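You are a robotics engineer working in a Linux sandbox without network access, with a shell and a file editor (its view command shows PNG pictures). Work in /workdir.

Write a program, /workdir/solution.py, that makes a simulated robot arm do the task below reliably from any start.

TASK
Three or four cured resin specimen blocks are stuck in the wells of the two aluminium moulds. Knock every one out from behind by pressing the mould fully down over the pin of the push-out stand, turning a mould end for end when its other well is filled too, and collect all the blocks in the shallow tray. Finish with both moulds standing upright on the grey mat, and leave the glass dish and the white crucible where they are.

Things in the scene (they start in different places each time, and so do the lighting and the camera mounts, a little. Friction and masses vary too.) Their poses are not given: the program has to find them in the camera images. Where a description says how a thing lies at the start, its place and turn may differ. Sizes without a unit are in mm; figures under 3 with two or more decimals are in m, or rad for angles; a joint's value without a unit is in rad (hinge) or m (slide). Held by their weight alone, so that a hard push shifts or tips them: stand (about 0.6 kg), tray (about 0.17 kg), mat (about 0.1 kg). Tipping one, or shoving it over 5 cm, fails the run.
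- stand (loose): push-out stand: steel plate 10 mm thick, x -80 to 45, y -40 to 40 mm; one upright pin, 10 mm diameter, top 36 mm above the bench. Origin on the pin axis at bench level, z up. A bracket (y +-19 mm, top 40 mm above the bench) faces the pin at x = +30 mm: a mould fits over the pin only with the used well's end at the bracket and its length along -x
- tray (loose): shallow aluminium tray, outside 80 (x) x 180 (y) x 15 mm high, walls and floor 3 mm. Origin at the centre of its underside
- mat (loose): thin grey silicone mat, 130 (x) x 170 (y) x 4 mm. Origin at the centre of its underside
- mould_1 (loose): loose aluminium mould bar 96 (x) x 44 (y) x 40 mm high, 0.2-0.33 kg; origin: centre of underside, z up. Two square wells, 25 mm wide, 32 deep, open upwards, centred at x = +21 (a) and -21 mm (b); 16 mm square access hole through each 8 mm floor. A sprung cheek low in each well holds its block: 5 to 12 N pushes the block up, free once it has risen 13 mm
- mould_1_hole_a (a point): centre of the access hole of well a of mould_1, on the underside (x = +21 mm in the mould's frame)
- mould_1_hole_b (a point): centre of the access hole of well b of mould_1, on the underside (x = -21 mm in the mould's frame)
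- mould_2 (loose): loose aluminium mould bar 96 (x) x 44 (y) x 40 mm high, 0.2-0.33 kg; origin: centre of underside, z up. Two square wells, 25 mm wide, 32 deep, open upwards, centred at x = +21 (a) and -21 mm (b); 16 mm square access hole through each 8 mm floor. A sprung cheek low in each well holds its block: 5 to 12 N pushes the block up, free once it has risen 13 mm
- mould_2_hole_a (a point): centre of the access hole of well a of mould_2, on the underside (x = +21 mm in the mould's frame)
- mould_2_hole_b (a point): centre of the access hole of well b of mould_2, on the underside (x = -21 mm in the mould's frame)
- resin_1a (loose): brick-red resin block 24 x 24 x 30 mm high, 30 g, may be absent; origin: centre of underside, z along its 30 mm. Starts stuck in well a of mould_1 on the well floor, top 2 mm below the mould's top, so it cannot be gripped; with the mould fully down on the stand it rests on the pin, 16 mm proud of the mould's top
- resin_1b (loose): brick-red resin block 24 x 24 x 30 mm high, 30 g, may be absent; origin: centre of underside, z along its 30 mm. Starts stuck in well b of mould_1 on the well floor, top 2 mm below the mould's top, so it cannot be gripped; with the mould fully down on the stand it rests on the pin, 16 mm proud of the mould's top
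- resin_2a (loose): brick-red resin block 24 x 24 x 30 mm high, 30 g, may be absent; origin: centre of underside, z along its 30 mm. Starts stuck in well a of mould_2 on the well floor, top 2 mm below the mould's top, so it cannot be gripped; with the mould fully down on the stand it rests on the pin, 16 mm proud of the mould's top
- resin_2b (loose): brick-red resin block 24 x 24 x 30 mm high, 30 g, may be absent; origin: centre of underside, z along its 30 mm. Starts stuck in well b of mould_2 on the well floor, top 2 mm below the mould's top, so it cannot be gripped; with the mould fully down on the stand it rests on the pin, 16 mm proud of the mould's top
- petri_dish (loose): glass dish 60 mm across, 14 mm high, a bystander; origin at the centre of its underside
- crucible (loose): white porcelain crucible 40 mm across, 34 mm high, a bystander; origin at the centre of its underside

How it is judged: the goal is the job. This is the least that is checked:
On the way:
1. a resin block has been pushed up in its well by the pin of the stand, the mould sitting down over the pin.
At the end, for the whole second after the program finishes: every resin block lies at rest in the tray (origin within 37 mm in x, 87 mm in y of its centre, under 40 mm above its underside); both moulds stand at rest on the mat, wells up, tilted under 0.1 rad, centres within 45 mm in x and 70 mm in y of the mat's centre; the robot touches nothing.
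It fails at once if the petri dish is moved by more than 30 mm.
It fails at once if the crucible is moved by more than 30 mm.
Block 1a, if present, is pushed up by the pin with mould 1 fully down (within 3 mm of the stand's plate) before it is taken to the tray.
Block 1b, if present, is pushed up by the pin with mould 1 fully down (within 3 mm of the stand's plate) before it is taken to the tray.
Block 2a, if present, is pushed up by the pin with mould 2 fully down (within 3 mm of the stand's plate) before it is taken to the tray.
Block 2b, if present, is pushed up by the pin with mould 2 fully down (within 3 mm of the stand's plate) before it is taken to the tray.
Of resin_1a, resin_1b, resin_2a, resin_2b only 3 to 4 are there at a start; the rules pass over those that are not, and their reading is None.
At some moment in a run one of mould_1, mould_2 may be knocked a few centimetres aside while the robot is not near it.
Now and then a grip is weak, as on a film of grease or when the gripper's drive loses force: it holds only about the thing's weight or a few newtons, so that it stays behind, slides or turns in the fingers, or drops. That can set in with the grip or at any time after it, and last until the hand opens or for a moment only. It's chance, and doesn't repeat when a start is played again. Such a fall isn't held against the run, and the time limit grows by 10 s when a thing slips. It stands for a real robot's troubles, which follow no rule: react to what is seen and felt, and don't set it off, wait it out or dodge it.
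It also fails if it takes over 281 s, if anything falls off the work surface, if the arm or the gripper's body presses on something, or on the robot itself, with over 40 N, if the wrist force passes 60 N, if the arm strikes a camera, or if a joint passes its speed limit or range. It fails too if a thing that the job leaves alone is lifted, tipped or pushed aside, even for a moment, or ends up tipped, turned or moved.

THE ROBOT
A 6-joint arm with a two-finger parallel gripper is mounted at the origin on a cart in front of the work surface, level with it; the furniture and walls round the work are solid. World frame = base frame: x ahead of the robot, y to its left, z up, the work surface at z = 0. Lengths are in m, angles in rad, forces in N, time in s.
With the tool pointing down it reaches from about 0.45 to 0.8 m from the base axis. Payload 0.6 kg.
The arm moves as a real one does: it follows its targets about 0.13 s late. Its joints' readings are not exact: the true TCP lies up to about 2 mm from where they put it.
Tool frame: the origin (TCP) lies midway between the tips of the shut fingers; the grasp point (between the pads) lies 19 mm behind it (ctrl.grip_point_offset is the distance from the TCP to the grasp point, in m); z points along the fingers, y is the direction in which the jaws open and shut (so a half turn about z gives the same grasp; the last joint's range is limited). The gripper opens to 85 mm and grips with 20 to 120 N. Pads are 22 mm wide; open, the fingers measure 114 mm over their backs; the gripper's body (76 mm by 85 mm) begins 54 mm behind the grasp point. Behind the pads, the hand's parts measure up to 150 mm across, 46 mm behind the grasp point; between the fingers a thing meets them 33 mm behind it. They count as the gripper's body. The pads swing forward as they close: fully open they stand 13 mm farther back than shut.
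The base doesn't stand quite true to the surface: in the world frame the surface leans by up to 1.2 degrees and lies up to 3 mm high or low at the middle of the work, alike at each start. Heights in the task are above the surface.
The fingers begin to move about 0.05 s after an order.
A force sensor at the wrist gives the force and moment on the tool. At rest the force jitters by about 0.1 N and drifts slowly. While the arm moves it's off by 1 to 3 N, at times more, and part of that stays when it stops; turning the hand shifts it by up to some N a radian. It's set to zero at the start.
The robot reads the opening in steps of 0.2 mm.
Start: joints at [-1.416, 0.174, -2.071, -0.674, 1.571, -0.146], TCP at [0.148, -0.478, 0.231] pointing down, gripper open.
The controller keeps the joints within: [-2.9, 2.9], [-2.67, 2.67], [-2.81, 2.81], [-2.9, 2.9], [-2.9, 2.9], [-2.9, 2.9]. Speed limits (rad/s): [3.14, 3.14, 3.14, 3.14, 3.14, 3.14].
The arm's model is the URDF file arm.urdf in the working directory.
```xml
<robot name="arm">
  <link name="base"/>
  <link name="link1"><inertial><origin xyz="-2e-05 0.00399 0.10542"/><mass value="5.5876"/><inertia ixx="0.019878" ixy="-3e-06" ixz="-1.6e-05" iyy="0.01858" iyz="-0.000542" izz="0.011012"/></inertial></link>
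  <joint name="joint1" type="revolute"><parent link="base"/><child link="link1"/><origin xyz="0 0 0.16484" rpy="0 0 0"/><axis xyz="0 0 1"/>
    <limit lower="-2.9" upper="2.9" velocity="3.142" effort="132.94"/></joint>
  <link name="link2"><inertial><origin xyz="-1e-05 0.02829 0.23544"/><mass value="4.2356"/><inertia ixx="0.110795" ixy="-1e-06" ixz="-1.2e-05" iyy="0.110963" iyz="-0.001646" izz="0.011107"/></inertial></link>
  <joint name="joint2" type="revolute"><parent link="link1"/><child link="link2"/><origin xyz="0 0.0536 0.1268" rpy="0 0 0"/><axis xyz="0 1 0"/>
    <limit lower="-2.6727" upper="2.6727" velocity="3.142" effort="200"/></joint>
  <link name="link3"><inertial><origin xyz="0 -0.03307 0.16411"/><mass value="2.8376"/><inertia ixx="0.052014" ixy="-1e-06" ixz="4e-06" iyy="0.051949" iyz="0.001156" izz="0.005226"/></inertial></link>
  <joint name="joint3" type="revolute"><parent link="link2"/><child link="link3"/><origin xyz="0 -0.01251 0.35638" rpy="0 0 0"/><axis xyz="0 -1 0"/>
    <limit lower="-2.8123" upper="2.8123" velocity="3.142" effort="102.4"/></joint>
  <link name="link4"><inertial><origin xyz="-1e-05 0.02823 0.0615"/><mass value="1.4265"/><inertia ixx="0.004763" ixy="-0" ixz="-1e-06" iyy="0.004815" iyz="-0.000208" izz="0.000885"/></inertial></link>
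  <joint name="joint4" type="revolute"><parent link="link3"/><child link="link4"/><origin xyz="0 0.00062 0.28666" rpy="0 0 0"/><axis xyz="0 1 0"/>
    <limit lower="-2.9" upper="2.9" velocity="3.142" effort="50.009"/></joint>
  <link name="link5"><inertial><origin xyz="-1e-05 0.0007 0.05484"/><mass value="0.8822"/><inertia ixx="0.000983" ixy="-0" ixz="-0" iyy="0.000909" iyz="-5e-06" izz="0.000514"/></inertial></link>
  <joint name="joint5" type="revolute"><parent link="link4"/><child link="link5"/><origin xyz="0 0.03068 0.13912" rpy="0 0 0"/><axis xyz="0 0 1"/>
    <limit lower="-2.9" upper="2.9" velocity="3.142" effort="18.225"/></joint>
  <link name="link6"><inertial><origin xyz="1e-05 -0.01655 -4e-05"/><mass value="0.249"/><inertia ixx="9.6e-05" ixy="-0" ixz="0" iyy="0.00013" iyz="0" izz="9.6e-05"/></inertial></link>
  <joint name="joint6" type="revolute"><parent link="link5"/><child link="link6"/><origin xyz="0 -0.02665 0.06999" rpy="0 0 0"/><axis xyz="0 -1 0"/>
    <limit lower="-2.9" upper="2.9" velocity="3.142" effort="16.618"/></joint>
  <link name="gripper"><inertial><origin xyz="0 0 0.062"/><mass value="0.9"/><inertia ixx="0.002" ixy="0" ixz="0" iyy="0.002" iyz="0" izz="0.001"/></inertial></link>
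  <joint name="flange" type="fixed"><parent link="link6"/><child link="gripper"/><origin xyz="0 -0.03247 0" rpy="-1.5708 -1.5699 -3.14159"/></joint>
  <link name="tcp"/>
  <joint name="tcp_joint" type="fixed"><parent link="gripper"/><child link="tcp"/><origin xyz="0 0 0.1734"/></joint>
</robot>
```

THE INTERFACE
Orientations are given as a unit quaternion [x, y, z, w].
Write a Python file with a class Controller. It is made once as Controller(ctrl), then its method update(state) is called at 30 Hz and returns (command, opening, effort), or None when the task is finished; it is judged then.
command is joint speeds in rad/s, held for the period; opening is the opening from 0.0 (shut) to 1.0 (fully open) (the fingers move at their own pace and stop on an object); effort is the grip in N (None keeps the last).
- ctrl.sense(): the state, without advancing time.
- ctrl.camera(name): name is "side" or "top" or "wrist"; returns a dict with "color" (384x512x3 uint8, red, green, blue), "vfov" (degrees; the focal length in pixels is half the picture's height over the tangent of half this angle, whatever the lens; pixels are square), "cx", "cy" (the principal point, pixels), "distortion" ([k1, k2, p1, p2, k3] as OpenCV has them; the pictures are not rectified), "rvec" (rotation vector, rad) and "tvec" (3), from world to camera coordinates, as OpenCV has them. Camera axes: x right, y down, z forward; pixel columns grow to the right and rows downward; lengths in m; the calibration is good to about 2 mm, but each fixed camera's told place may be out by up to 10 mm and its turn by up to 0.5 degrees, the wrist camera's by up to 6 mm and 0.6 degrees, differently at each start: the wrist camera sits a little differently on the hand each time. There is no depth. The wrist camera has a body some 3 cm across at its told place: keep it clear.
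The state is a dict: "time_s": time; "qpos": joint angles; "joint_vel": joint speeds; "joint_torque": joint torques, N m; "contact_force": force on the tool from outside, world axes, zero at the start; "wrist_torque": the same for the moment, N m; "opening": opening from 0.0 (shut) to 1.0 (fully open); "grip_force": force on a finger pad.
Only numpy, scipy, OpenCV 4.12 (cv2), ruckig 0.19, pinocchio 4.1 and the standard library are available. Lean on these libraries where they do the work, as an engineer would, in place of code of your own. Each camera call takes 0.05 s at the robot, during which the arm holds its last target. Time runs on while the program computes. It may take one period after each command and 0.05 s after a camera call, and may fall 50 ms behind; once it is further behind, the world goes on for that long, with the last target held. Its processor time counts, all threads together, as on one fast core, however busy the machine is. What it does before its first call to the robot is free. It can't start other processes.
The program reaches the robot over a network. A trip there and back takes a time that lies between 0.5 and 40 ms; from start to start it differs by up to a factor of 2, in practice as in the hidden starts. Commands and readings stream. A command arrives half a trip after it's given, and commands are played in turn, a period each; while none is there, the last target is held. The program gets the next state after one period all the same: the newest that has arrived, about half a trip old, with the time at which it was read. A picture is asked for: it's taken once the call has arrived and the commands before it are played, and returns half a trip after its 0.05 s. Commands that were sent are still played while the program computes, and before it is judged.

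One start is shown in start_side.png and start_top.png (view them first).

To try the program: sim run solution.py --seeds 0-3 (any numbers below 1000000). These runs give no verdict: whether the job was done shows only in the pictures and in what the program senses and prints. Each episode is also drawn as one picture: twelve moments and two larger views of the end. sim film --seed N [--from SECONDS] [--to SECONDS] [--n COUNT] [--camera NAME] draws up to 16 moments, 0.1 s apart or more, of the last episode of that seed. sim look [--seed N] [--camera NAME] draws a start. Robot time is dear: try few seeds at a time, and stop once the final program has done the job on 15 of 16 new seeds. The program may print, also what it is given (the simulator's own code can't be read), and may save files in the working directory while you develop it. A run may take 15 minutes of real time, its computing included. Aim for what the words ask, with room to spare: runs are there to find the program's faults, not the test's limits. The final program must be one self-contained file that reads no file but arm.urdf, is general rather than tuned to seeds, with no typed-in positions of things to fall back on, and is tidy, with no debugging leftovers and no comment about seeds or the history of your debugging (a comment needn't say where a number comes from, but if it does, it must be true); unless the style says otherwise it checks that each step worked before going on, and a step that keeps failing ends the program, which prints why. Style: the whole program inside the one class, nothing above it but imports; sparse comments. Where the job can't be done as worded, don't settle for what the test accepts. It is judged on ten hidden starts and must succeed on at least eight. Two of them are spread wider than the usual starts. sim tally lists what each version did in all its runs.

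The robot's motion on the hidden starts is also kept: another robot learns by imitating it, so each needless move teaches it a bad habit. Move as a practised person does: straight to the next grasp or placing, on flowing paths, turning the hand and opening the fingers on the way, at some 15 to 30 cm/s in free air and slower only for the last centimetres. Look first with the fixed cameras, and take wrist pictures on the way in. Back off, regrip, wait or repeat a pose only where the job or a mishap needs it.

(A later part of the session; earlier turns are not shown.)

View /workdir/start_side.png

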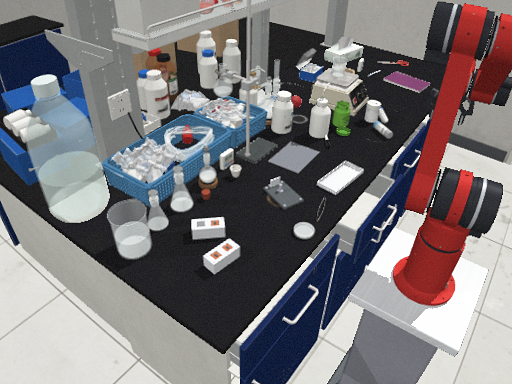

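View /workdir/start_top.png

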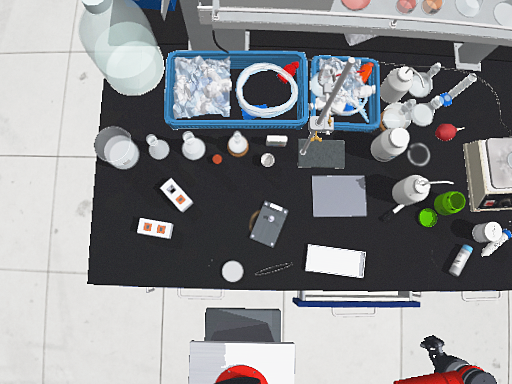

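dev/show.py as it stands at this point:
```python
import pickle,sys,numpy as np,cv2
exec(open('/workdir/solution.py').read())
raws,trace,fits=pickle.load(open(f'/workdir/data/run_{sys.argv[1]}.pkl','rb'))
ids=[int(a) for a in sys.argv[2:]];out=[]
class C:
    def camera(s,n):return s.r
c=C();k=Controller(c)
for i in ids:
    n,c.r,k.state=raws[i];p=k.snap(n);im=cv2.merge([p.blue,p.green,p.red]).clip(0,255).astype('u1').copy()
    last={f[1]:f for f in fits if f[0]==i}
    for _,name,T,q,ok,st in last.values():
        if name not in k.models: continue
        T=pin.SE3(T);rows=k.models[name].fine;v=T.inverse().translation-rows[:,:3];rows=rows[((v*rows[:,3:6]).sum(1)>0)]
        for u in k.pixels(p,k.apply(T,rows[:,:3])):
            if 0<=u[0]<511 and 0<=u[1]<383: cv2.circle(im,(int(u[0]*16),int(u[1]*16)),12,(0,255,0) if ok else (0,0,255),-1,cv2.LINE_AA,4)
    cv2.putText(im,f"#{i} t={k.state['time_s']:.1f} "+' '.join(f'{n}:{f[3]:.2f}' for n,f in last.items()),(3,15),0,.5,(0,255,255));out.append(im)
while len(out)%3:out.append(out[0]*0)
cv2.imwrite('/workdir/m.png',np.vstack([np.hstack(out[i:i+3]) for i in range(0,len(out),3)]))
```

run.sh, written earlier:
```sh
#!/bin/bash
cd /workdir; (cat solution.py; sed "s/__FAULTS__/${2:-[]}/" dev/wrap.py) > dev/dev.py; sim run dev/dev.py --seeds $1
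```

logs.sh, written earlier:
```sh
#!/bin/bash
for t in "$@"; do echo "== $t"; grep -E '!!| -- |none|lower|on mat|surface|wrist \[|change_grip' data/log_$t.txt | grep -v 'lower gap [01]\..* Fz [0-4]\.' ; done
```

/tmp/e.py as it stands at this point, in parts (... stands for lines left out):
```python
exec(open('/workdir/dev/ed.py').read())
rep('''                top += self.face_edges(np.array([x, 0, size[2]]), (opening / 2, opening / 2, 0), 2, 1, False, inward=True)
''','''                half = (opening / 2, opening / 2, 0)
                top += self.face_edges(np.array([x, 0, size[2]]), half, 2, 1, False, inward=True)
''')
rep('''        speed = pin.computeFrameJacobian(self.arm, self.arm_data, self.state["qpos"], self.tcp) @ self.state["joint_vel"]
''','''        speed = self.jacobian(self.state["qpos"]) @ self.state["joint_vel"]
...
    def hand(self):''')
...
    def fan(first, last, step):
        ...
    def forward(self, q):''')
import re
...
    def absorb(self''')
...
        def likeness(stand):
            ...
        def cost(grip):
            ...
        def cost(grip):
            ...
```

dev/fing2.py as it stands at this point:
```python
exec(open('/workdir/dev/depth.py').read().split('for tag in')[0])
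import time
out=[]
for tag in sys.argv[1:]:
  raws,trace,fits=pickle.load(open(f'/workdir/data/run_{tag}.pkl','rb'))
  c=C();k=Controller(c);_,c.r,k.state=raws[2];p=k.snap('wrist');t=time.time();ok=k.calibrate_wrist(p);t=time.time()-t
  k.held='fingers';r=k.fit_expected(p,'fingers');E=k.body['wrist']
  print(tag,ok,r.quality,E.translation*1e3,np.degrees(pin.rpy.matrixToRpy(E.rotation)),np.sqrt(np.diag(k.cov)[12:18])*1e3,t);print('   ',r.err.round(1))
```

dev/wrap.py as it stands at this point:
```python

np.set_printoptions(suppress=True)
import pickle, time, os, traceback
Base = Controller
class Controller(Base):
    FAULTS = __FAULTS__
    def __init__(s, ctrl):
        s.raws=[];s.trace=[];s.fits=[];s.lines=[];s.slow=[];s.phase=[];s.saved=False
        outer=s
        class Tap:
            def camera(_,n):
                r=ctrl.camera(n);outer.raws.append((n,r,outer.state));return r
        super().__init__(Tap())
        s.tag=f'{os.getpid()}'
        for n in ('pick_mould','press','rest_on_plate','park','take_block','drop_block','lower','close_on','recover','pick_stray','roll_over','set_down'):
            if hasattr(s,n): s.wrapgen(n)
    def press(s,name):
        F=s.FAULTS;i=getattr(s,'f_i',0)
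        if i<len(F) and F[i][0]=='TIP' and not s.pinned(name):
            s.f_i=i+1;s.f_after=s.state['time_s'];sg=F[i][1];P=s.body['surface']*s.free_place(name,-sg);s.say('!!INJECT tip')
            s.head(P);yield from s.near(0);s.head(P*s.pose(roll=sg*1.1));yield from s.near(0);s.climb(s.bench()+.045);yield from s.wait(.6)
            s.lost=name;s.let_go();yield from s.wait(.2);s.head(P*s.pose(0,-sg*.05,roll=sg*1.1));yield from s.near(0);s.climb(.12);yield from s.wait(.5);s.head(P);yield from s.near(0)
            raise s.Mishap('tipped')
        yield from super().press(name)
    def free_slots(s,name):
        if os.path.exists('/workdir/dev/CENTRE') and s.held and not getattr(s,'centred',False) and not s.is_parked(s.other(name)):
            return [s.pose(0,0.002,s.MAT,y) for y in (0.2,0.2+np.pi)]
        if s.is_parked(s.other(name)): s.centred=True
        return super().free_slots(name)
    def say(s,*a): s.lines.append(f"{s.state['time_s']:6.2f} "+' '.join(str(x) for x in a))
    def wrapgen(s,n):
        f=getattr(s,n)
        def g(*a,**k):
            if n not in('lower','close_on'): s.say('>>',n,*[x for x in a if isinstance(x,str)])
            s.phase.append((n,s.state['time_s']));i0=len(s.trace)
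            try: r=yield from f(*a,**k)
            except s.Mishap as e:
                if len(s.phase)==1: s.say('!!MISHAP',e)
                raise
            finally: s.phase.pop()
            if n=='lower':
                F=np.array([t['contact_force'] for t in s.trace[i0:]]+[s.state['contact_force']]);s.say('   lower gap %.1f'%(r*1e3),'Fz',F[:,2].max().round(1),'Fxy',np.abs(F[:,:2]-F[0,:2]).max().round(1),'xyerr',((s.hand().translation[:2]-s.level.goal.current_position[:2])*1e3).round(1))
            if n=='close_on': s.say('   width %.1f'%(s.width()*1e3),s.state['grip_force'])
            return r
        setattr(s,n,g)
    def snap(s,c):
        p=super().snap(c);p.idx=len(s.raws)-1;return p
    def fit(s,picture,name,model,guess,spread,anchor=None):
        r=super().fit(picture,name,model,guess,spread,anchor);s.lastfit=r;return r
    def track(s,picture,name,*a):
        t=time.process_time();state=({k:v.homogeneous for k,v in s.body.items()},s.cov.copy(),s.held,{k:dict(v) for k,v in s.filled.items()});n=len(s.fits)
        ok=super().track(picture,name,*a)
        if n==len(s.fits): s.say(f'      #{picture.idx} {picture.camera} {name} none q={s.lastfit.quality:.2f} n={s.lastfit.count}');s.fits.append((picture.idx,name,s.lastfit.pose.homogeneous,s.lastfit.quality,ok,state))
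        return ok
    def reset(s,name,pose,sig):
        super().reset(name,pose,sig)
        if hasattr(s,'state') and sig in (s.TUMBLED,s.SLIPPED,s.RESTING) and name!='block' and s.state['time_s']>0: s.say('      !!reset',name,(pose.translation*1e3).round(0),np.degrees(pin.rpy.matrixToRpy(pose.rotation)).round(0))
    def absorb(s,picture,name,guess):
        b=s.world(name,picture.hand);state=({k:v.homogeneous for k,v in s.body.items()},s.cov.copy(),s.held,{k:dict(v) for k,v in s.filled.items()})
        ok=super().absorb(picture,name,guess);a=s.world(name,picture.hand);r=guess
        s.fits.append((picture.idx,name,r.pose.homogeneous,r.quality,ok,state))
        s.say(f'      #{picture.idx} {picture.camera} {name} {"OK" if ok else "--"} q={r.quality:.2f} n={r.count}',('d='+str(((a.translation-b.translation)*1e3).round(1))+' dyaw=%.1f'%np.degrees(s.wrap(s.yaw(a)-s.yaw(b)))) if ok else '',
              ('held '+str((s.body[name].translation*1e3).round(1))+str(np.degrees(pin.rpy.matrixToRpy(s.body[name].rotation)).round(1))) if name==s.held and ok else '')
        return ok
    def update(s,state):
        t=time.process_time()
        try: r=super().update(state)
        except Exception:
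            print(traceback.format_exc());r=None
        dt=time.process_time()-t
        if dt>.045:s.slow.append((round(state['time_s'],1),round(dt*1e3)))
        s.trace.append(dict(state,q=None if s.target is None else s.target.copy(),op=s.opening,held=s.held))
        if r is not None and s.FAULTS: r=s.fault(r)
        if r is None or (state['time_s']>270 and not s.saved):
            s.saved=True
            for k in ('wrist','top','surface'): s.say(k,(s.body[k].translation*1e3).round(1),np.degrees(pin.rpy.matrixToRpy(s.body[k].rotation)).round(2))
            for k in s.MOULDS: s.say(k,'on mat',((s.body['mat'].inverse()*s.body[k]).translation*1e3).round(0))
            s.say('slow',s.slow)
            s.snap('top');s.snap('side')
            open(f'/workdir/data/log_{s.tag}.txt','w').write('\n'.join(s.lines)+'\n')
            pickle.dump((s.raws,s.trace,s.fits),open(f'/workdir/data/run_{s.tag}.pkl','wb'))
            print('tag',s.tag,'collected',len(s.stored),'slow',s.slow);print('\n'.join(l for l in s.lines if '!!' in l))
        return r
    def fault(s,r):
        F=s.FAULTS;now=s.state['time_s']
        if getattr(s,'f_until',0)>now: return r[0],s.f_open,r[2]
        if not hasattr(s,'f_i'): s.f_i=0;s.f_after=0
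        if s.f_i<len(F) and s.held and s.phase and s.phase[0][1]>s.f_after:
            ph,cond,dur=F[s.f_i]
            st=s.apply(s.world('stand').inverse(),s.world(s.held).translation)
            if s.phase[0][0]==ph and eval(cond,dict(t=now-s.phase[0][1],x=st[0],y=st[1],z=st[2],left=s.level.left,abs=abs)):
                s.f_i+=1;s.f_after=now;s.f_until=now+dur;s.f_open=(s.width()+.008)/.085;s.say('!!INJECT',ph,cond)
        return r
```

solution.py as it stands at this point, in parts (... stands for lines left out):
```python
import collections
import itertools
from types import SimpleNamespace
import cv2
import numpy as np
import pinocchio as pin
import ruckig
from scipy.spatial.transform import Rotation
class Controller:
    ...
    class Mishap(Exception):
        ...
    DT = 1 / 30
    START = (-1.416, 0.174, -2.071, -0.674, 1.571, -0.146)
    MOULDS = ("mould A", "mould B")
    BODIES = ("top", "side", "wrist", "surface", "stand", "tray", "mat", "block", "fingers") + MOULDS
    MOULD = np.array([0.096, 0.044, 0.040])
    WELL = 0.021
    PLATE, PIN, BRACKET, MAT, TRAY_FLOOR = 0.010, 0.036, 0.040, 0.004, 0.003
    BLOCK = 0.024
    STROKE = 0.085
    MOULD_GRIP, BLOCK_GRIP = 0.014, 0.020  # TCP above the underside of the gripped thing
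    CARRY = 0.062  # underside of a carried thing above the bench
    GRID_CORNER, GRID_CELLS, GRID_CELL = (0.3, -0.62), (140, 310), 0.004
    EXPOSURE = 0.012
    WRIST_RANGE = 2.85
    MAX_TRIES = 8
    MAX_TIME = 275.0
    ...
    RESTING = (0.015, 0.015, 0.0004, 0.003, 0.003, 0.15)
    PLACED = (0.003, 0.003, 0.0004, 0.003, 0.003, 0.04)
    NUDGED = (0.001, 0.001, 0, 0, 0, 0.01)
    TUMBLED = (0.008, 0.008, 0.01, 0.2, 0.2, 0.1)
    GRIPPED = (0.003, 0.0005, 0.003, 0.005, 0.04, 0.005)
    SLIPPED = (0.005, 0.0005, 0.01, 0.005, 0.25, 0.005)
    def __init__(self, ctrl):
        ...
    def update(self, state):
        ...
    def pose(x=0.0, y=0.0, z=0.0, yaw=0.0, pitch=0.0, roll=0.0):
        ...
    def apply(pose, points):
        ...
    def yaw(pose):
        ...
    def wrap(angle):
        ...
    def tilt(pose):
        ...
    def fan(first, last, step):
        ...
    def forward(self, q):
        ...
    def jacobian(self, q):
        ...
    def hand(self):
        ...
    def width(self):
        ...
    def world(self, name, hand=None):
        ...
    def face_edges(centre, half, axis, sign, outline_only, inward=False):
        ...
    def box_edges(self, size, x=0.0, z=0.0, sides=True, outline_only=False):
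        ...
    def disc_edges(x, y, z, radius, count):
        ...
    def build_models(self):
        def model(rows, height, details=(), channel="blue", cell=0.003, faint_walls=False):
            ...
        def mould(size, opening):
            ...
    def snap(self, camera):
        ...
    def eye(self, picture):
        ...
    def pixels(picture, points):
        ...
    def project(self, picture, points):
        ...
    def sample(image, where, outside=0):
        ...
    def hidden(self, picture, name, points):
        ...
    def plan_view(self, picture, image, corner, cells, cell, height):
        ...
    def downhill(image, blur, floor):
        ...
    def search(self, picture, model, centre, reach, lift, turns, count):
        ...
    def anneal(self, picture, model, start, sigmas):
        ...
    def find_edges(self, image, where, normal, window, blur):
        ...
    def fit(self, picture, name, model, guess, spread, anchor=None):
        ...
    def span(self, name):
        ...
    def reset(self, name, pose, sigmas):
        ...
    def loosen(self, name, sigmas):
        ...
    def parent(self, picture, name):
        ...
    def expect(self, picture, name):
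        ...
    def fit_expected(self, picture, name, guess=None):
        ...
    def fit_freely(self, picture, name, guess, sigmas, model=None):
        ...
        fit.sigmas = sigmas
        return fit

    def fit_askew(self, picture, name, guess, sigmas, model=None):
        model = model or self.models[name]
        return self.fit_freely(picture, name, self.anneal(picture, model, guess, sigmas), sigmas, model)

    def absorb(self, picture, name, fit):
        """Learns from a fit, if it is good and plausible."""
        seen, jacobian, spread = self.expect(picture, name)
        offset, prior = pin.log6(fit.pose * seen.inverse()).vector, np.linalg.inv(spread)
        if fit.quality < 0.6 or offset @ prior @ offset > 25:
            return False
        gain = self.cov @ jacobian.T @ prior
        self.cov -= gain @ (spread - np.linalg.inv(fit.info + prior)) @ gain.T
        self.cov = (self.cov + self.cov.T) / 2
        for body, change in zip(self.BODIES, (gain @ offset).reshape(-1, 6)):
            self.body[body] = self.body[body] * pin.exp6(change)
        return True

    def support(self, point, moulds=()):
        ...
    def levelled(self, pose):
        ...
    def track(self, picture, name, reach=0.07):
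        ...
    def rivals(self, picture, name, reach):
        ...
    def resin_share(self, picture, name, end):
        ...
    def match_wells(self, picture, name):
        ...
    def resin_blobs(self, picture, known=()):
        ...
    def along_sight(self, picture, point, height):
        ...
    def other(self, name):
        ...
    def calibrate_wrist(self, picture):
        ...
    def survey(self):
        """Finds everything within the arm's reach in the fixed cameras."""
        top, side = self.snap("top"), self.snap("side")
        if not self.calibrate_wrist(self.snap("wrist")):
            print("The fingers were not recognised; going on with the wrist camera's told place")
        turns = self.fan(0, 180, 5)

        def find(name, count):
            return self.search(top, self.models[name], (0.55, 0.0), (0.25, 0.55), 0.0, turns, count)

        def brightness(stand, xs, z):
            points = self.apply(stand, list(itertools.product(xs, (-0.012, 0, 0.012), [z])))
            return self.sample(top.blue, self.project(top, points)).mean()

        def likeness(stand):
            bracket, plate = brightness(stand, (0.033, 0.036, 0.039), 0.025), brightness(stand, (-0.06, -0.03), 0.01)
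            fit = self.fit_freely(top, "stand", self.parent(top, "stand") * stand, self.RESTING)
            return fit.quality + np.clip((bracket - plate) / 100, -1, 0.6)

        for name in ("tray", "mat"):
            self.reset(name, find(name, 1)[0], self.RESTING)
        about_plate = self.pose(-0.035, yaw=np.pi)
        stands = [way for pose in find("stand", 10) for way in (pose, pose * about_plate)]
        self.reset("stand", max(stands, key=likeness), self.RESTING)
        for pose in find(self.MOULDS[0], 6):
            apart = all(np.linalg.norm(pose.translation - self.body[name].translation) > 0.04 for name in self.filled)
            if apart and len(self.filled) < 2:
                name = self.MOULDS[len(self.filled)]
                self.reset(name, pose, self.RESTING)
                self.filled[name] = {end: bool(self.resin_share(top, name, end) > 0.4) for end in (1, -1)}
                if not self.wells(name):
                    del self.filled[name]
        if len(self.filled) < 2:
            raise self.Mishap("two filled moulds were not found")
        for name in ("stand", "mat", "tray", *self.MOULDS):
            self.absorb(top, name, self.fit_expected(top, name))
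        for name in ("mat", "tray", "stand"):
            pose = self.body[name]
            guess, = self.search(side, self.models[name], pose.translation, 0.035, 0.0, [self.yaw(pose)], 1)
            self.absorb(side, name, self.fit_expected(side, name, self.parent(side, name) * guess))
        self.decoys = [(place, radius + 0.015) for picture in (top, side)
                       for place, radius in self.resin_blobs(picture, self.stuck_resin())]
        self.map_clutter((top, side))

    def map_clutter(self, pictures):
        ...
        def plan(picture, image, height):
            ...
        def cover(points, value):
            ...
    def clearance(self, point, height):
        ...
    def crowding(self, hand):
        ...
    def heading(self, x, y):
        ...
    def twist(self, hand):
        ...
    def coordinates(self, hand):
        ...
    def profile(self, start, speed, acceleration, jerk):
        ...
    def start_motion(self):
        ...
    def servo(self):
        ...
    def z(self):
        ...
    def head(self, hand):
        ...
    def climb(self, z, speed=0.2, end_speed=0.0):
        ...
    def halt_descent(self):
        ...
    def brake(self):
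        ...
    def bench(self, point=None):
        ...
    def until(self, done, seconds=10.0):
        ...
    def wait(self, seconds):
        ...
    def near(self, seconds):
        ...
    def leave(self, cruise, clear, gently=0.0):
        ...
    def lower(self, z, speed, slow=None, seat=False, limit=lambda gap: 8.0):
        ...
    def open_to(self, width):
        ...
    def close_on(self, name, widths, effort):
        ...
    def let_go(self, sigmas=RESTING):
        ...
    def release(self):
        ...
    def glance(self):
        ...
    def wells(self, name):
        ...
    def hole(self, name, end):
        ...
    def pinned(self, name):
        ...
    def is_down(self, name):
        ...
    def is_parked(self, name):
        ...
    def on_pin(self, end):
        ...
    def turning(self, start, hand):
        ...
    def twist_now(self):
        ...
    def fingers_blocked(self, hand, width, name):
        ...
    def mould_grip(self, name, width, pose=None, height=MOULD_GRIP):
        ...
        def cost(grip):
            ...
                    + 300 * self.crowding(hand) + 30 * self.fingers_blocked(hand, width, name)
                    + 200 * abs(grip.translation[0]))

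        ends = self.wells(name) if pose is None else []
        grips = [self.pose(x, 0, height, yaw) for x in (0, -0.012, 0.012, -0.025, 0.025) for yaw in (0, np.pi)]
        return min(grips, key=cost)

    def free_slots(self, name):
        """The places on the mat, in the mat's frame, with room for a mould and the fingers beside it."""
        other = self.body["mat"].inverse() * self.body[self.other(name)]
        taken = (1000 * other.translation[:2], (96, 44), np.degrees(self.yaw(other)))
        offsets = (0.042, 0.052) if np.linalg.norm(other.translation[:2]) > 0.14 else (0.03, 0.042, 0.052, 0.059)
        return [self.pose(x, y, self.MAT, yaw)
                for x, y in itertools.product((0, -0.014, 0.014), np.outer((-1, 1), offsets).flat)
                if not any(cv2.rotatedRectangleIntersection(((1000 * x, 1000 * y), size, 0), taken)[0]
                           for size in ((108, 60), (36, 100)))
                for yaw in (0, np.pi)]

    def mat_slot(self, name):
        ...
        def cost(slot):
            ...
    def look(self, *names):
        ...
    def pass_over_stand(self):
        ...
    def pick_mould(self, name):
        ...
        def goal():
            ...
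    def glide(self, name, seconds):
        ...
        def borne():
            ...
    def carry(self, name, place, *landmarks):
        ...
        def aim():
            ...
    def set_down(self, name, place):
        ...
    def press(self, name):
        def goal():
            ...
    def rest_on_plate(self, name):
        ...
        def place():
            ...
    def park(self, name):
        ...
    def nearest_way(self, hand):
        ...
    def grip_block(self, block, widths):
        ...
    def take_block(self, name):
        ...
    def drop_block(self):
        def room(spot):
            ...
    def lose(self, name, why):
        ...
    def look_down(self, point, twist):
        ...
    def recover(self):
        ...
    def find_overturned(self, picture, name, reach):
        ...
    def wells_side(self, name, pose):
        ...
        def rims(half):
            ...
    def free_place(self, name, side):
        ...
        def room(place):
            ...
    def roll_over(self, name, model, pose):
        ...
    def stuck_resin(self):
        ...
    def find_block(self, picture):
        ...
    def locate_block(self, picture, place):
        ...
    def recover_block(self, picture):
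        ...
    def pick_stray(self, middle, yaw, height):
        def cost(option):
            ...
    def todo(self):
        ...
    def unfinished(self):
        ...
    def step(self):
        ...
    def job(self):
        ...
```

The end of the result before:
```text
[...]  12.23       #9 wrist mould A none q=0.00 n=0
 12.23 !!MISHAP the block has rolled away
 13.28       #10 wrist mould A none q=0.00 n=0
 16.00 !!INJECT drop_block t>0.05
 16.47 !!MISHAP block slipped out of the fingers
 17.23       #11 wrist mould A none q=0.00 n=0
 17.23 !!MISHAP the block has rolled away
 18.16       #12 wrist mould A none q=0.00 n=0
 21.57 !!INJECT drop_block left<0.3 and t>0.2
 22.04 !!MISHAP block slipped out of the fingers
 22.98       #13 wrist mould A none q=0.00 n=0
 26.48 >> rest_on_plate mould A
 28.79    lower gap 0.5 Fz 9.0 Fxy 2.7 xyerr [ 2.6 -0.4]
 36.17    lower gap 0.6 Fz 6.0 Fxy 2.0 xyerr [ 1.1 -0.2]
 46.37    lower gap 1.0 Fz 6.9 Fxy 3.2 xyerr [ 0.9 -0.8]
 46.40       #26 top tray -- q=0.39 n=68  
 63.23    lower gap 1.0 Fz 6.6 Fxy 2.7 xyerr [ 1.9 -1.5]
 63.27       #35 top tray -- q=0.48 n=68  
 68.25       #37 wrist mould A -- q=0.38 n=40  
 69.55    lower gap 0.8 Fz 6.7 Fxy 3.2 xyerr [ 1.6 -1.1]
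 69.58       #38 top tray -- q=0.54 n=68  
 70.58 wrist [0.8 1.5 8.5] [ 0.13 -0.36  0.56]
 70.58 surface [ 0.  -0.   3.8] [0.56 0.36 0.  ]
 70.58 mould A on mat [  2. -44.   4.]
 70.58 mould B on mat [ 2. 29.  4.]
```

```bash
cd /workdir && cat dev/t_top.py | head -30; grep -n -A5 'def free_slots' dev/dev.py | tail -7; sed -n '/park mould A/,+8p' data/log_3169.txt; python dev/show.py 3169 0 26 35 37 38 39
```

View /workdir/m.png

```text
import pickle,glob,numpy as np,cv2,time,sys
exec(open('solution.py').read())
d=pickle.load(open(sorted(glob.glob('data/start*'))[0],'rb'))
class C:
    def camera(s,n): return s.d if n=='top' else d[n]
out=[]
for f in sorted(glob.glob('looks/top*')):
    c=C();c.d=dict(d['top'],color=cv2.imread(f)[...,::-1].copy());k=Controller(c);k.state=d['st']
    k.survey();p=k.snap('top');im=cv2.merge([p.blue,p.green,p.red]).clip(0,255).astype('u1')
    for name,col in(('mould A',(0,0,255)),('mould B',(0,0,255)),('stand',(0,255,0)),('tray',(255,0,0)),('mat',(255,0,255))):
        for u in k.project(p,k.apply(k.world(name),k.models[name].outline[:,:3])):cv2.circle(im,(int(round(u[0])),int(round(u[1]))),1,col,-1)
    cv2.circle(im,tuple(k.project(p,k.apply(k.world('stand'),[(.06,0,0)]))[0].astype(int)),3,(0,255,255),-1)
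    cv2.putText(im,str(sum(len(k.wells(n)) for n in k.MOULDS)),(420,295),0,.6,(0,0,255),2)
    out.append(im[105:305,80:460])
cv2.imwrite('m.png',np.vstack([np.hstack(out[i:i+4]) for i in range(0,len(out),4)]))
--
1370:    def free_slots(s,name):
1371-        if os.path.exists('/workdir/dev/CENTRE') and s.held and not getattr(s,'centred',False) and not s.is_parked(s.other(name)):
1372-            return [s.pose(0,0.002,s.MAT,y) for y in (0.2,0.2+np.pi)]
1373-        if s.is_parked(s.other(name)): s.centred=True
1374-        return super().free_slots(name)
1375-    def say(s,*a): s.lines.append(f"{s.state['time_s']:6.2f} "+' '.join(str(x) for x in a))
 43.78 >> park mould A
 45.08       #25 wrist mould A OK q=0.88 n=54 d=[ 0.5 -0.   0.3] dyaw=-0.1 held [ -0.5  -0.1 -14.8][  0.   -0.2 179.9]
 45.17 >> set_down mould A
 46.37    lower gap 1.0 Fz 6.9 Fxy 3.2 xyerr [ 0.9 -0.8]
 46.40       #26 top mould B OK q=1.00 n=74 d=[ 0.  0. -0.] dyaw=0.0 
 46.40       #26 top tray -- q=0.39 n=68  
 46.49 >> pick_mould mould B
 49.33       #27 wrist mould B OK q=0.98 n=107 d=[ 0.8 -0.9 -0.1] dyaw=0.0 
 50.58    lower gap 0.3 Fz 2.0 Fxy 2.0 xyerr [-1. -1.]
 61.48 >> park mould A
 61.84       #34 wrist mould A OK q=0.85 n=54 d=[-0.3 -0.2  0.4] dyaw=-0.3 held [ -1.2  -0.1 -15.2][  0.   -0.5 179.7]
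 61.93 >> set_down mould A
 63.23    lower gap 1.0 Fz 6.6 Fxy 2.7 xyerr [ 1.9 -1.5]
 63.27       #35 top tray -- q=0.48 n=68  
 63.35 >> pick_mould mould B
 65.28       #36 wrist mould B OK q=0.94 n=82 d=[-0.6  0.   0. ] dyaw=-0.3 
 66.23    lower gap 1.3 Fz 1.4 Fxy 2.3 xyerr [-1.1 -0.9]
 66.50    width 42.7 74.29534435272217
```

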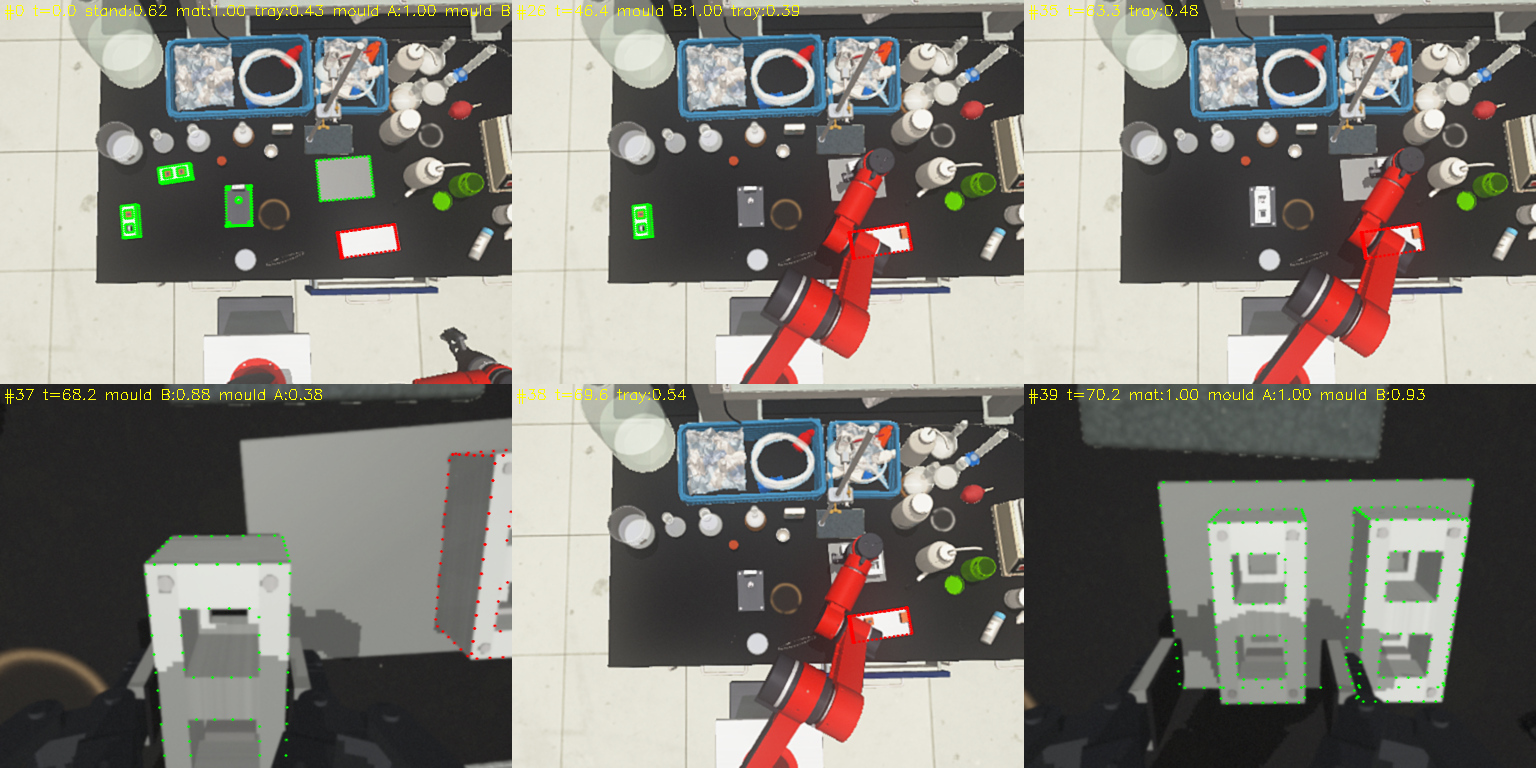

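```bash
cd /workdir && for t in 3169 2996 2997 2722 2723 2363 2364 2367; do echo == $t; grep -E 'tray|>> drop_block' data/log_$t.txt | head -9| cut -c1-90; done; cat > /tmp/q.py <<'E'
import pickle,glob,numpy as np,cv2
exec(open('solution.py').read())
d=pickle.load(open(sorted(glob.glob('data/start*'))[0],'rb'))
class C:
    def camera(s,n): return s.d if n=='top' else d[n]
class K(Controller):
    def absorb(s,p,n,f):
        if p.camera=='top': s.q[n]=f.quality
        return super().absorb(p,n,f)
Q=[]
for f in sorted(glob.glob('looks/top*')):
    c=C();c.d=dict(d['top'],color=cv2.imread(f)[...,::-1].copy());k=K(c);k.state=d['st'];k.q={}
    k.survey();Q.append(list(k.q.values()))
print(k.q.keys());print(np.sort(np.round(Q,2),axis=0).T)
E
python /tmp/q.py
```

```text
== 3169
  0.00       #0 top tray -- q=0.43 n=68  
  0.00       #1 side tray OK q=0.98 n=68 d=[  2.5 -11.9  -2.1] dyaw=1.8 
  8.55       #8 top tray OK q=0.71 n=68 d=[-0.9  4.4  0. ] dyaw=0.1 
  9.87 >> drop_block
 12.23       #9 wrist tray OK q=0.92 n=61 d=[-1.7  0.3 -0.3] dyaw=0.4 
 13.28       #10 wrist tray OK q=1.00 n=36 d=[ 0.5 -0.1  0.5] dyaw=-0.0 
 13.28 >> pick_stray
 15.93 >> drop_block
 17.23       #11 wrist tray OK q=0.95 n=58 d=[-0.   0.1  0.1] dyaw=0.1 
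== 2996
  0.00       #0 top tray OK q=1.00 n=68 d=[ 0.  -1.6 -3.2] dyaw=1.7 
  0.00       #1 side tray -- q=0.56 n=68  
  8.78       #9 top tray OK q=1.00 n=68 d=[-0.1 -0.2 -0.3] dyaw=-0.0 
 10.07 >> drop_block
 49.33       #22 top tray OK q=0.71 n=68 d=[-0.1 -0.2 -0.1] dyaw=-0.0 
 61.66       #29 top tray OK q=1.00 n=68 d=[-0.  -0.2 -0.1] dyaw=-0.0 
 62.94 >> drop_block
 73.00       #35 top tray OK q=0.71 n=68 d=[-0.  -0.3 -0. ] dyaw=-0.0 
 74.28 >> drop_block
== 2997
  0.00       #0 top tray OK q=0.86 n=68 d=[ 0.9 -0.9 -1.7] dyaw=-1.7 
  0.00       #1 side tray OK q=0.75 n=68 d=[ 1.5 -2.1 -4.3] dyaw=0.1 
  8.33       #9 top tray OK q=0.86 n=68 d=[-0.2 -0.3 -0.1] dyaw=-0.0 
 13.35       #14 top tray OK q=0.79 n=68 d=[-0.1 -0.2 -0.1] dyaw=-0.0 
 14.67 >> drop_block
 27.43       #22 top tray OK q=0.93 n=68 d=[-0.1 -0.2 -0. ] dyaw=-0.0 
 28.74 >> drop_block
 68.42       #39 top tray OK q=0.79 n=68 d=[-0.1 -0.1 -0. ] dyaw=-0.0 
 69.73 >> drop_block
== 2722
  0.00       #0 top tray OK q=1.00 n=68 d=[-0.3 -3.6 -1.6] dyaw=0.4 
  0.00       #1 side tray OK q=0.90 n=68 d=[ 2.2 -2.8 -1.9] dyaw=-0.0 
 21.27 >> drop_block
 31.55       #15 top tray OK q=1.00 n=68 d=[-0.3  0.2 -0.1] dyaw=0.0 
 32.88 >> drop_block
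 41.23       #19 top tray OK q=0.65 n=68 d=[-0.2  0.3 -0. ] dyaw=0.0 
 63.12 >> drop_block
 89.55       #34 top tray -- q=0.43 n=68  
== 2723
  0.00       #0 top tray OK q=1.00 n=68 d=[ 0.  -1.6 -3.2] dyaw=1.7 
  0.00       #1 side tray -- q=0.56 n=68  
 22.88       #14 top tray OK q=1.00 n=68 d=[-0.1 -0.3 -0.2] dyaw=-0.0 
 24.18 >> drop_block
 35.21       #21 top tray OK q=0.78 n=68 d=[-0.  -0.1 -0.1] dyaw=-0.0 
 55.73 >> drop_block
 65.62       #33 top tray OK q=0.79 n=68 d=[-0.1 -0.3 -0. ] dyaw=-0.0 
 66.94 >> drop_block
 77.42       #39 top tray OK q=0.79 n=68 d=[-0.1 -0.3 -0. ] dyaw=-0.0 
== 2363
  0.00       #0 top tray OK q=1.00 n=68 d=[-0.5 -4.2 -2. ] dyaw=-2.0 
  8.73       #8 top tray OK q=1.00 n=68 d=[ 0.  -0.1 -0.2] dyaw=-0.0 
  9.99 >> drop_block
 18.44       #12 top tray OK q=0.86 n=68 d=[-0.  -0.2 -0.2] dyaw=0.0 
 25.27       #17 top tray OK q=0.79 n=68 d=[ 0.  -0.2 -0.1] dyaw=-0.0 
 26.48 >> drop_block
 40.83       #26 top tray OK q=0.93 n=68 d=[-0.  -0.2 -0.1] dyaw=0.0 
 50.34       #34 top tray OK q=0.79 n=68 d=[-0.  -0.2 -0.1] dyaw=0.0 
 51.59 >> drop_block
== 2364
  0.00       #0 top tray OK q=1.00 n=68 d=[ 0.1 -3.2 -1.7] dyaw=-1.0 
  9.36       #8 top tray OK q=1.00 n=68 d=[ 0.  -0.1 -0.1] dyaw=-0.0 
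 10.61 >> drop_block
 26.77       #18 top tray OK q=1.00 n=68 d=[-0. -0. -0.] dyaw=0.0 
 28.02 >> drop_block
 36.54       #24 top tray OK q=1.00 n=68 d=[-0.  -0.1 -0. ] dyaw=-0.0 
 37.79 >> drop_block
== 2367
  0.00       #0 top tray OK q=1.00 n=68 d=[ 1.2 -4.1 -2. ] dyaw=-0.1 
  7.58       #9 top tray OK q=1.00 n=68 d=[-0.  -0.1 -0.2] dyaw=-0.0 
  8.83 >> drop_block
 17.16       #13 top tray OK q=0.85 n=68 d=[-0.1 -0.1 -0.1] dyaw=0.1 
 24.25       #18 top tray OK q=1.00 n=68 d=[-0.  -0.1 -0.1] dyaw=-0.0 
 25.50 >> drop_block
 33.70       #23 top tray OK q=1.00 n=68 d=[-0.  -0.1 -0. ] dyaw=-0.0 
 40.89       #28 top tray OK q=1.00 n=68 d=[-0.  -0.1 -0. ] dyaw=-0.0 
 42.11 >> drop_block
dict_keys(['stand', 'mat', 'tray', 'mould A', 'mould B'])
[[0.62 0.7  0.7  0.75 0.75 0.75 0.75 0.75 0.75 0.75 0.75 0.75 0.95 0.95
  0.95 0.95 0.98 1.   1.   1.   1.   1.   1.   1.   1.   1.   1.   1.
  1.   1.   1.   1.  ]
 [0.93 1.   1.   1.   1.   1.   1.   1.   1.   1.   1.   1.   1.   1.
  1.   1.   1.   1.   1.   1.   1.   1.   1.   1.   1.   1.   1.   1.
  1.   1.   1.   1.  ]
 [0.64 0.71 0.71 0.71 0.86 0.86 0.86 0.93 0.93 0.93 0.93 0.93 0.93 0.93
  0.98 1.   1.   1.   1.   1.   1.   1.   1.   1.   1.   1.   1.   1.
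  1.   1.   1.   1.  ]
 [0.77 0.98 1.   1.   1.   1.   1.   1.   1.   1.   1.   1.   1.   1.
  1.   1.   1.   1.   1.   1.   1.   1.   1.   1.   1.   1.   1.   1.
  1.   1.   1.   1.  ]
 [0.9  0.93 0.98 1.   1.   1.   1.   1.   1.   1.   1.   1.   1.   1.
  1.   1.   1.   1.   1.   1.   1.   1.   1.   1.   1.   1.   1.   1.
  1.   1.   1.   1.  ]]
```

```bash
cd /workdir && cat > /tmp/e.py <<'E'
exec(open('/workdir/dev/ed.py').read())
rep('''            self.absorb(top, name, self.fit_expected(top, name))
''','''            self.absorb(top, name, self.fit_expected(top, name, self.fit_expected(top, name).pose))
''')
save()
E
python /tmp/e.py; python /tmp/q.py; cat > /tmp/r.py <<'E'
import pickle,numpy as np,sys
exec(open('solution.py').read())
for tag in sys.argv[1:]:
    raws,_,_=pickle.load(open(f'data/run_{tag}.pkl','rb'))
    class C:
        def camera(s,n): return next(r for m,r,_ in raws if m==n)
    class K(Controller):
        def absorb(s,p,n,f):
            ok=super().absorb(p,n,f);print(p.camera,n,round(f.quality,2),ok,end=' | ');return ok
    k=K(C());k.state=raws[0][2];k.survey();print()
E
python /tmp/r.py 3169 2996 2997
```

```text
dict_keys(['stand', 'mat', 'tray', 'mould A', 'mould B'])
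[[0.62 0.7  0.7  0.7  0.75 0.75 0.75 0.75 0.75 0.75 0.75 0.75 0.75 0.85
  0.95 0.95 0.95 0.95 1.   1.   1.   1.   1.   1.   1.   1.   1.   1.
  1.   1.   1.   1.  ]
 [0.93 1.   1.   1.   1.   1.   1.   1.   1.   1.   1.   1.   1.   1.
  1.   1.   1.   1.   1.   1.   1.   1.   1.   1.   1.   1.   1.   1.
  1.   1.   1.   1.  ]
 [0.64 0.71 0.79 0.86 0.86 0.86 0.86 0.93 0.93 0.93 0.93 0.93 0.93 0.98
  1.   1.   1.   1.   1.   1.   1.   1.   1.   1.   1.   1.   1.   1.
  1.   1.   1.   1.  ]
 [0.77 0.98 1.   1.   1.   1.   1.   1.   1.   1.   1.   1.   1.   1.
  1.   1.   1.   1.   1.   1.   1.   1.   1.   1.   1.   1.   1.   1.
  1.   1.   1.   1.  ]
 [0.9  0.93 0.98 1.   1.   1.   1.   1.   1.   1.   1.   1.   1.   1.
  1.   1.   1.   1.   1.   1.   1.   1.   1.   1.   1.   1.   1.   1.
  1.   1.   1.   1.  ]]
wrist fingers 1.0 True | top stand 0.62 True | top mat 1.0 True | top tray 0.5 False | top mould A 1.0 True | top mould B 1.0 True | side mat 1.0 True | side tray 0.98 True | side stand 0.95 True | 
wrist fingers 1.0 True | top stand 1.0 True | top mat 1.0 True | top tray 0.64 True | top mould A 1.0 True | top mould B 0.9 True | side mat 1.0 True | side tray 0.67 True | side stand 1.0 True | 
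wrist fingers 1.0 True | top stand 0.75 True | top mat 1.0 True | top tray 0.71 True | top mould A 1.0 True | top mould B 1.0 True | side mat 1.0 True | side tray 0.81 True | side stand 0.9 True |
```

```bash
cd /workdir && cat > /tmp/e.py <<'E'
exec(open('/workdir/dev/ed.py').read())
rep('''self.fit_expected(top, name, self.fit_expected(top, name).pose))''','''self.fit_expected(top, name))''')
save()
E
python /tmp/e.py; cat > /tmp/z.py <<'E'
import pickle,numpy as np,sys,cv2
exec(open('solution.py').read())
raws,_,fits=pickle.load(open(f'data/run_3169.pkl','rb'))
class C:
    def camera(s,n): return next(r for m,r,_ in raws if m==n)
k=Controller(C());k.state=raws[0][2];p=k.snap('top');out=[]
for i,name,T,q,ok,st in fits:
    if i==0 and name in('tray','stand'):
        T=pin.SE3(T);rows=k.models[name].coarse;v=T.inverse().translation-rows[:,:3];v/=np.linalg.norm(v,axis=1)[:,None]
        rows=rows[((v*rows[:,3:6]).sum(1)>.05)&((v*rows[:,6:9]).sum(1)<.02)]
        u=k.pixels(p,k.apply(T,rows[:,:3]));c=u.mean(0).astype(int)-40
        im=cv2.resize(cv2.merge([p.blue,p.green,p.red]).clip(0,255).astype('u1')[c[1]:c[1]+80,c[0]:c[0]+80],None,fx=9,fy=9,interpolation=cv2.INTER_NEAREST)
        for a in (u-c+.5)*9: cv2.circle(im,tuple(int(x) for x in a),2,(0,0,255),-1)
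        out.append(im)
cv2.imwrite('m.png',np.hstack(out))
E
python /tmp/z.py
```

View /workdir/m.png

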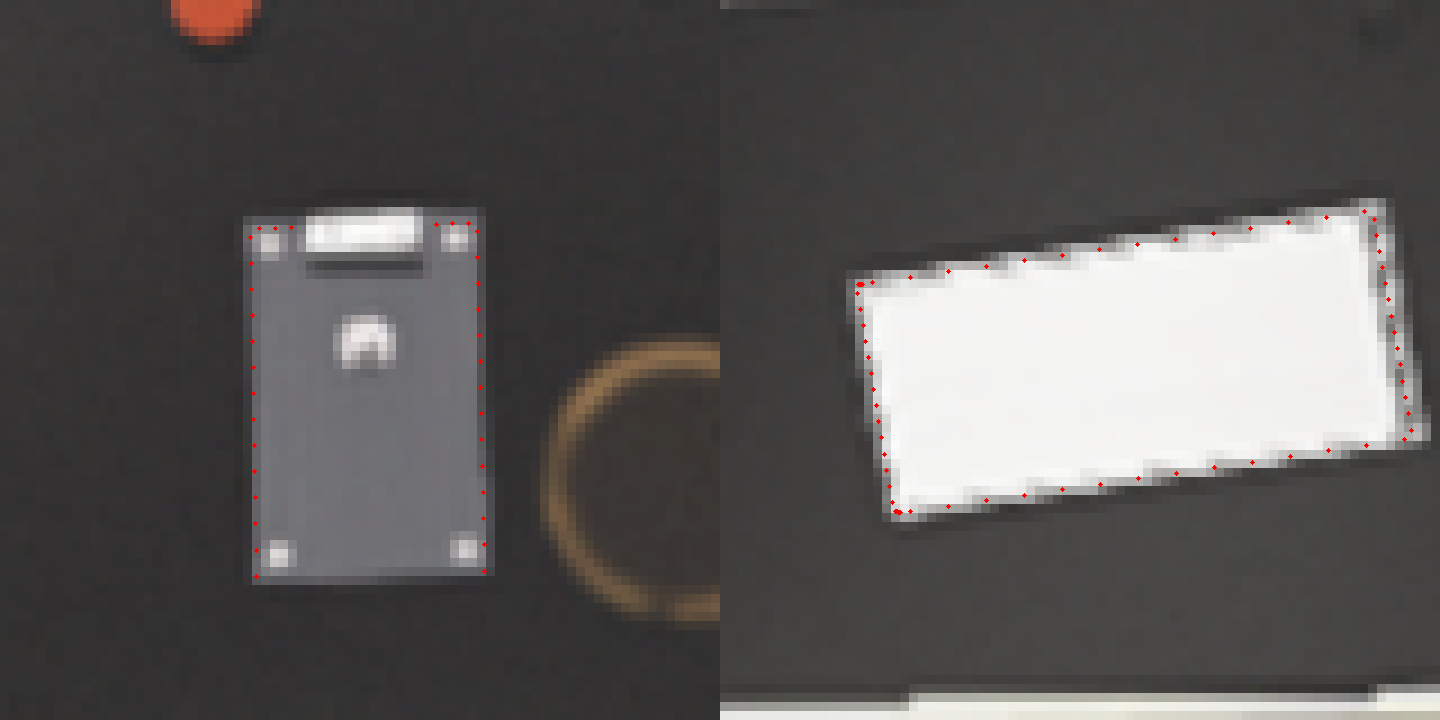

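```bash
cd /workdir && cat > /tmp/e.py <<'E'
exec(open('/workdir/dev/ed.py').read())
rep('''self.absorb(top, name, self.fit_expected(top, name))''','''self.absorb(top, name, self.fit_expected(top, name), least=0.35)''')
rep('''def absorb(self, picture, name, fit):''','''def absorb(self, picture, name, fit, least=0.6):''')
rep('if fit.quality < 0.6 or offset','if fit.quality < least or offset')
save()
E
python /tmp/e.py; sed -i 's/def absorb(s,picture,name,guess):/def absorb(s,picture,name,guess,**kw):/; s/super().absorb(picture,name,guess)/super().absorb(picture,name,guess,**kw)/' dev/wrap.py; dev/run.sh 50-53 | tee out.txt; dev/logs.sh $(grep -o 'tag [0-9]*' out.txt | cut -c5-)
```

```text
seed 50: ran (59.88 s, 0.19 s of it while the program computed)
  peaks (forces smoothed over 0.04 s; joint_speed as a share of its limit): {'wrist_N': 6.18, 'joint_speed': 0.64}
  printed:
    Done after 58.5 s: 4 blocks in the tray, both moulds on the mat
    tag 3352 collected 4 slow [(0.0, 227)]
seed 51: ran (47.57 s, 0.19 s of it while the program computed)
  peaks (forces smoothed over 0.04 s; joint_speed as a share of its limit): {'wrist_N': 11.0, 'joint_speed': 0.64}
  printed:
    Done after 46.2 s: 3 blocks in the tray, both moulds on the mat
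    tag 3354 collected 3 slow [(0.0, 231), (15.9, 58)]
seed 52: ran (46.48 s, 0.17 s of it while the program computed)
  peaks (forces smoothed over 0.04 s; joint_speed as a share of its limit): {'wrist_N': 7.09, 'joint_speed': 0.64}
  printed:
    Done after 45.1 s: 3 blocks in the tray, both moulds on the mat
    tag 3356 collected 3 slow [(0.0, 222)]
     21.77       !!reset mould A [487. 283.   0.] [ 0. -0. 47.]
seed 53: ran (52.04 s, 0.27 s of it while the program computed)
  peaks (forces smoothed over 0.04 s; joint_speed as a share of its limit): {'wrist_N': 12.17, 'joint_speed': 0.64}
  printed:
    9.8 s: block slipped out of the fingers
    Done after 50.6 s: 3 blocks in the tray, both moulds on the mat
    tag 3357 collected 3 slow [(0.0, 227), (10.5, 114)]
      9.78 !!MISHAP block slipped out of the fingers
seed 50 drawn, picture: /workdir/pics/film_25_50.png
seed 51 drawn, picture: /workdir/pics/film_25_51.png
seed 52 drawn, picture: /workdir/pics/film_25_52.png
seed 53 drawn, picture: /workdir/pics/film_25_53.png
4 run
== 3352
  8.12    lower gap -0.6 Fz 3.8 Fxy 2.7 xyerr [ 0.8 -0.2]
 19.52    lower gap -0.2 Fz 6.0 Fxy 2.8 xyerr [ 0.9 -0.3]
 29.18    lower gap -0.4 Fz 1.6 Fxy 1.9 xyerr [ 1.1 -0.5]
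 36.12    lower gap -0.4 Fz 4.4 Fxy 3.2 xyerr [ 0.7 -0.2]
 47.49    lower gap -0.2 Fz 4.2 Fxy 3.7 xyerr [ 0.7 -0.2]
 56.11       #32 wrist mould B none q=0.00 n=12
 57.41    lower gap -0.3 Fz 4.3 Fxy 2.2 xyerr [ 1.5 -1. ]
 57.44       #33 top tray -- q=0.48 n=68  
 58.48 wrist [-4.1 -0.9  5. ] [-0.    0.12  0.46]
 58.48 surface [ 0.1 -0.   4.6] [ 0.5   0.37 -0.  ]
 58.48 mould A on mat [  4. -43.   4.]
 58.48 mould B on mat [-10.  41.   4.]
== 3354
 25.92    lower gap 0.1 Fz 5.9 Fxy 2.2 xyerr [ 0.7 -0.5]
 35.71    lower gap 0.4 Fz 6.2 Fxy 2.3 xyerr [ 0.8 -0.4]
 39.17    lower gap 6.4 Fz 8.8 Fxy 3.4 xyerr [ 1.3 -1.7]
 45.13    lower gap 0.2 Fz 5.8 Fxy 2.4 xyerr [ 1.8 -1.1]
 45.17       #26 top tray -- q=0.46 n=68  
 46.17 wrist [0.7 0.8 0.1] [-0.29  0.05  0.71]
 46.17 surface [ 0.1 -0.   3.7] [ 0.52  0.36 -0.  ]
 46.17 mould A on mat [ 2. 29.  4.]
 46.17 mould B on mat [  2. -43.   4.]
== 3356
  8.00    lower gap 0.4 Fz 5.0 Fxy 3.4 xyerr [ 0.9 -0.2]
 18.23    lower gap 0.4 Fz 6.8 Fxy 2.8 xyerr [ 1.1 -0.5]
 21.77       #15 top mould A -- q=0.00 n=74  
 21.77       !!reset mould A [487. 283.   0.] [ 0. -0. 47.]
 27.36       #18 top tray -- q=0.54 n=68  
 32.94       #20 wrist stand none q=0.00 n=13
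 34.79    lower gap 0.3 Fz 5.1 Fxy 2.7 xyerr [ 0.9 -0.5]
 44.05    lower gap 0.4 Fz 5.9 Fxy 3.4 xyerr [ 1.8 -1.4]
 45.08 wrist [ 0.2 -3.2 -1.6] [ 0.22 -0.18  0.84]
 45.08 surface [ 0.  -0.   4.9] [0.55 0.44 0.  ]
 45.08 mould A on mat [  1. -44.   4.]
 45.08 mould B on mat [ 3. 39.  4.]
== 3357
  6.42       #5 wrist stand none q=0.00 n=6
  9.78 !!MISHAP block slipped out of the fingers
 15.21    lower gap 6.6 Fz 12.2 Fxy 2.1 xyerr [ 1.7 -2.4]
 21.49    lower gap 2.0 Fz 8.1 Fxy 3.8 xyerr [ 2.1 -1.4]
 28.80    lower gap 0.2 Fz 5.2 Fxy 3.4 xyerr [ 0.  -0.3]
 49.61    lower gap 1.0 Fz 7.5 Fxy 3.8 xyerr [ 2.1 -0.9]
 50.64 wrist [-0.1  0.5  2.2] [-0.25 -0.03  0.49]
 50.64 surface [ 0.  -0.1  4.7] [0.6  0.47 0.  ]
 50.64 mould A on mat [ 4. 30.  4.]
 50.64 mould B on mat [  5. -42.   4.]
```

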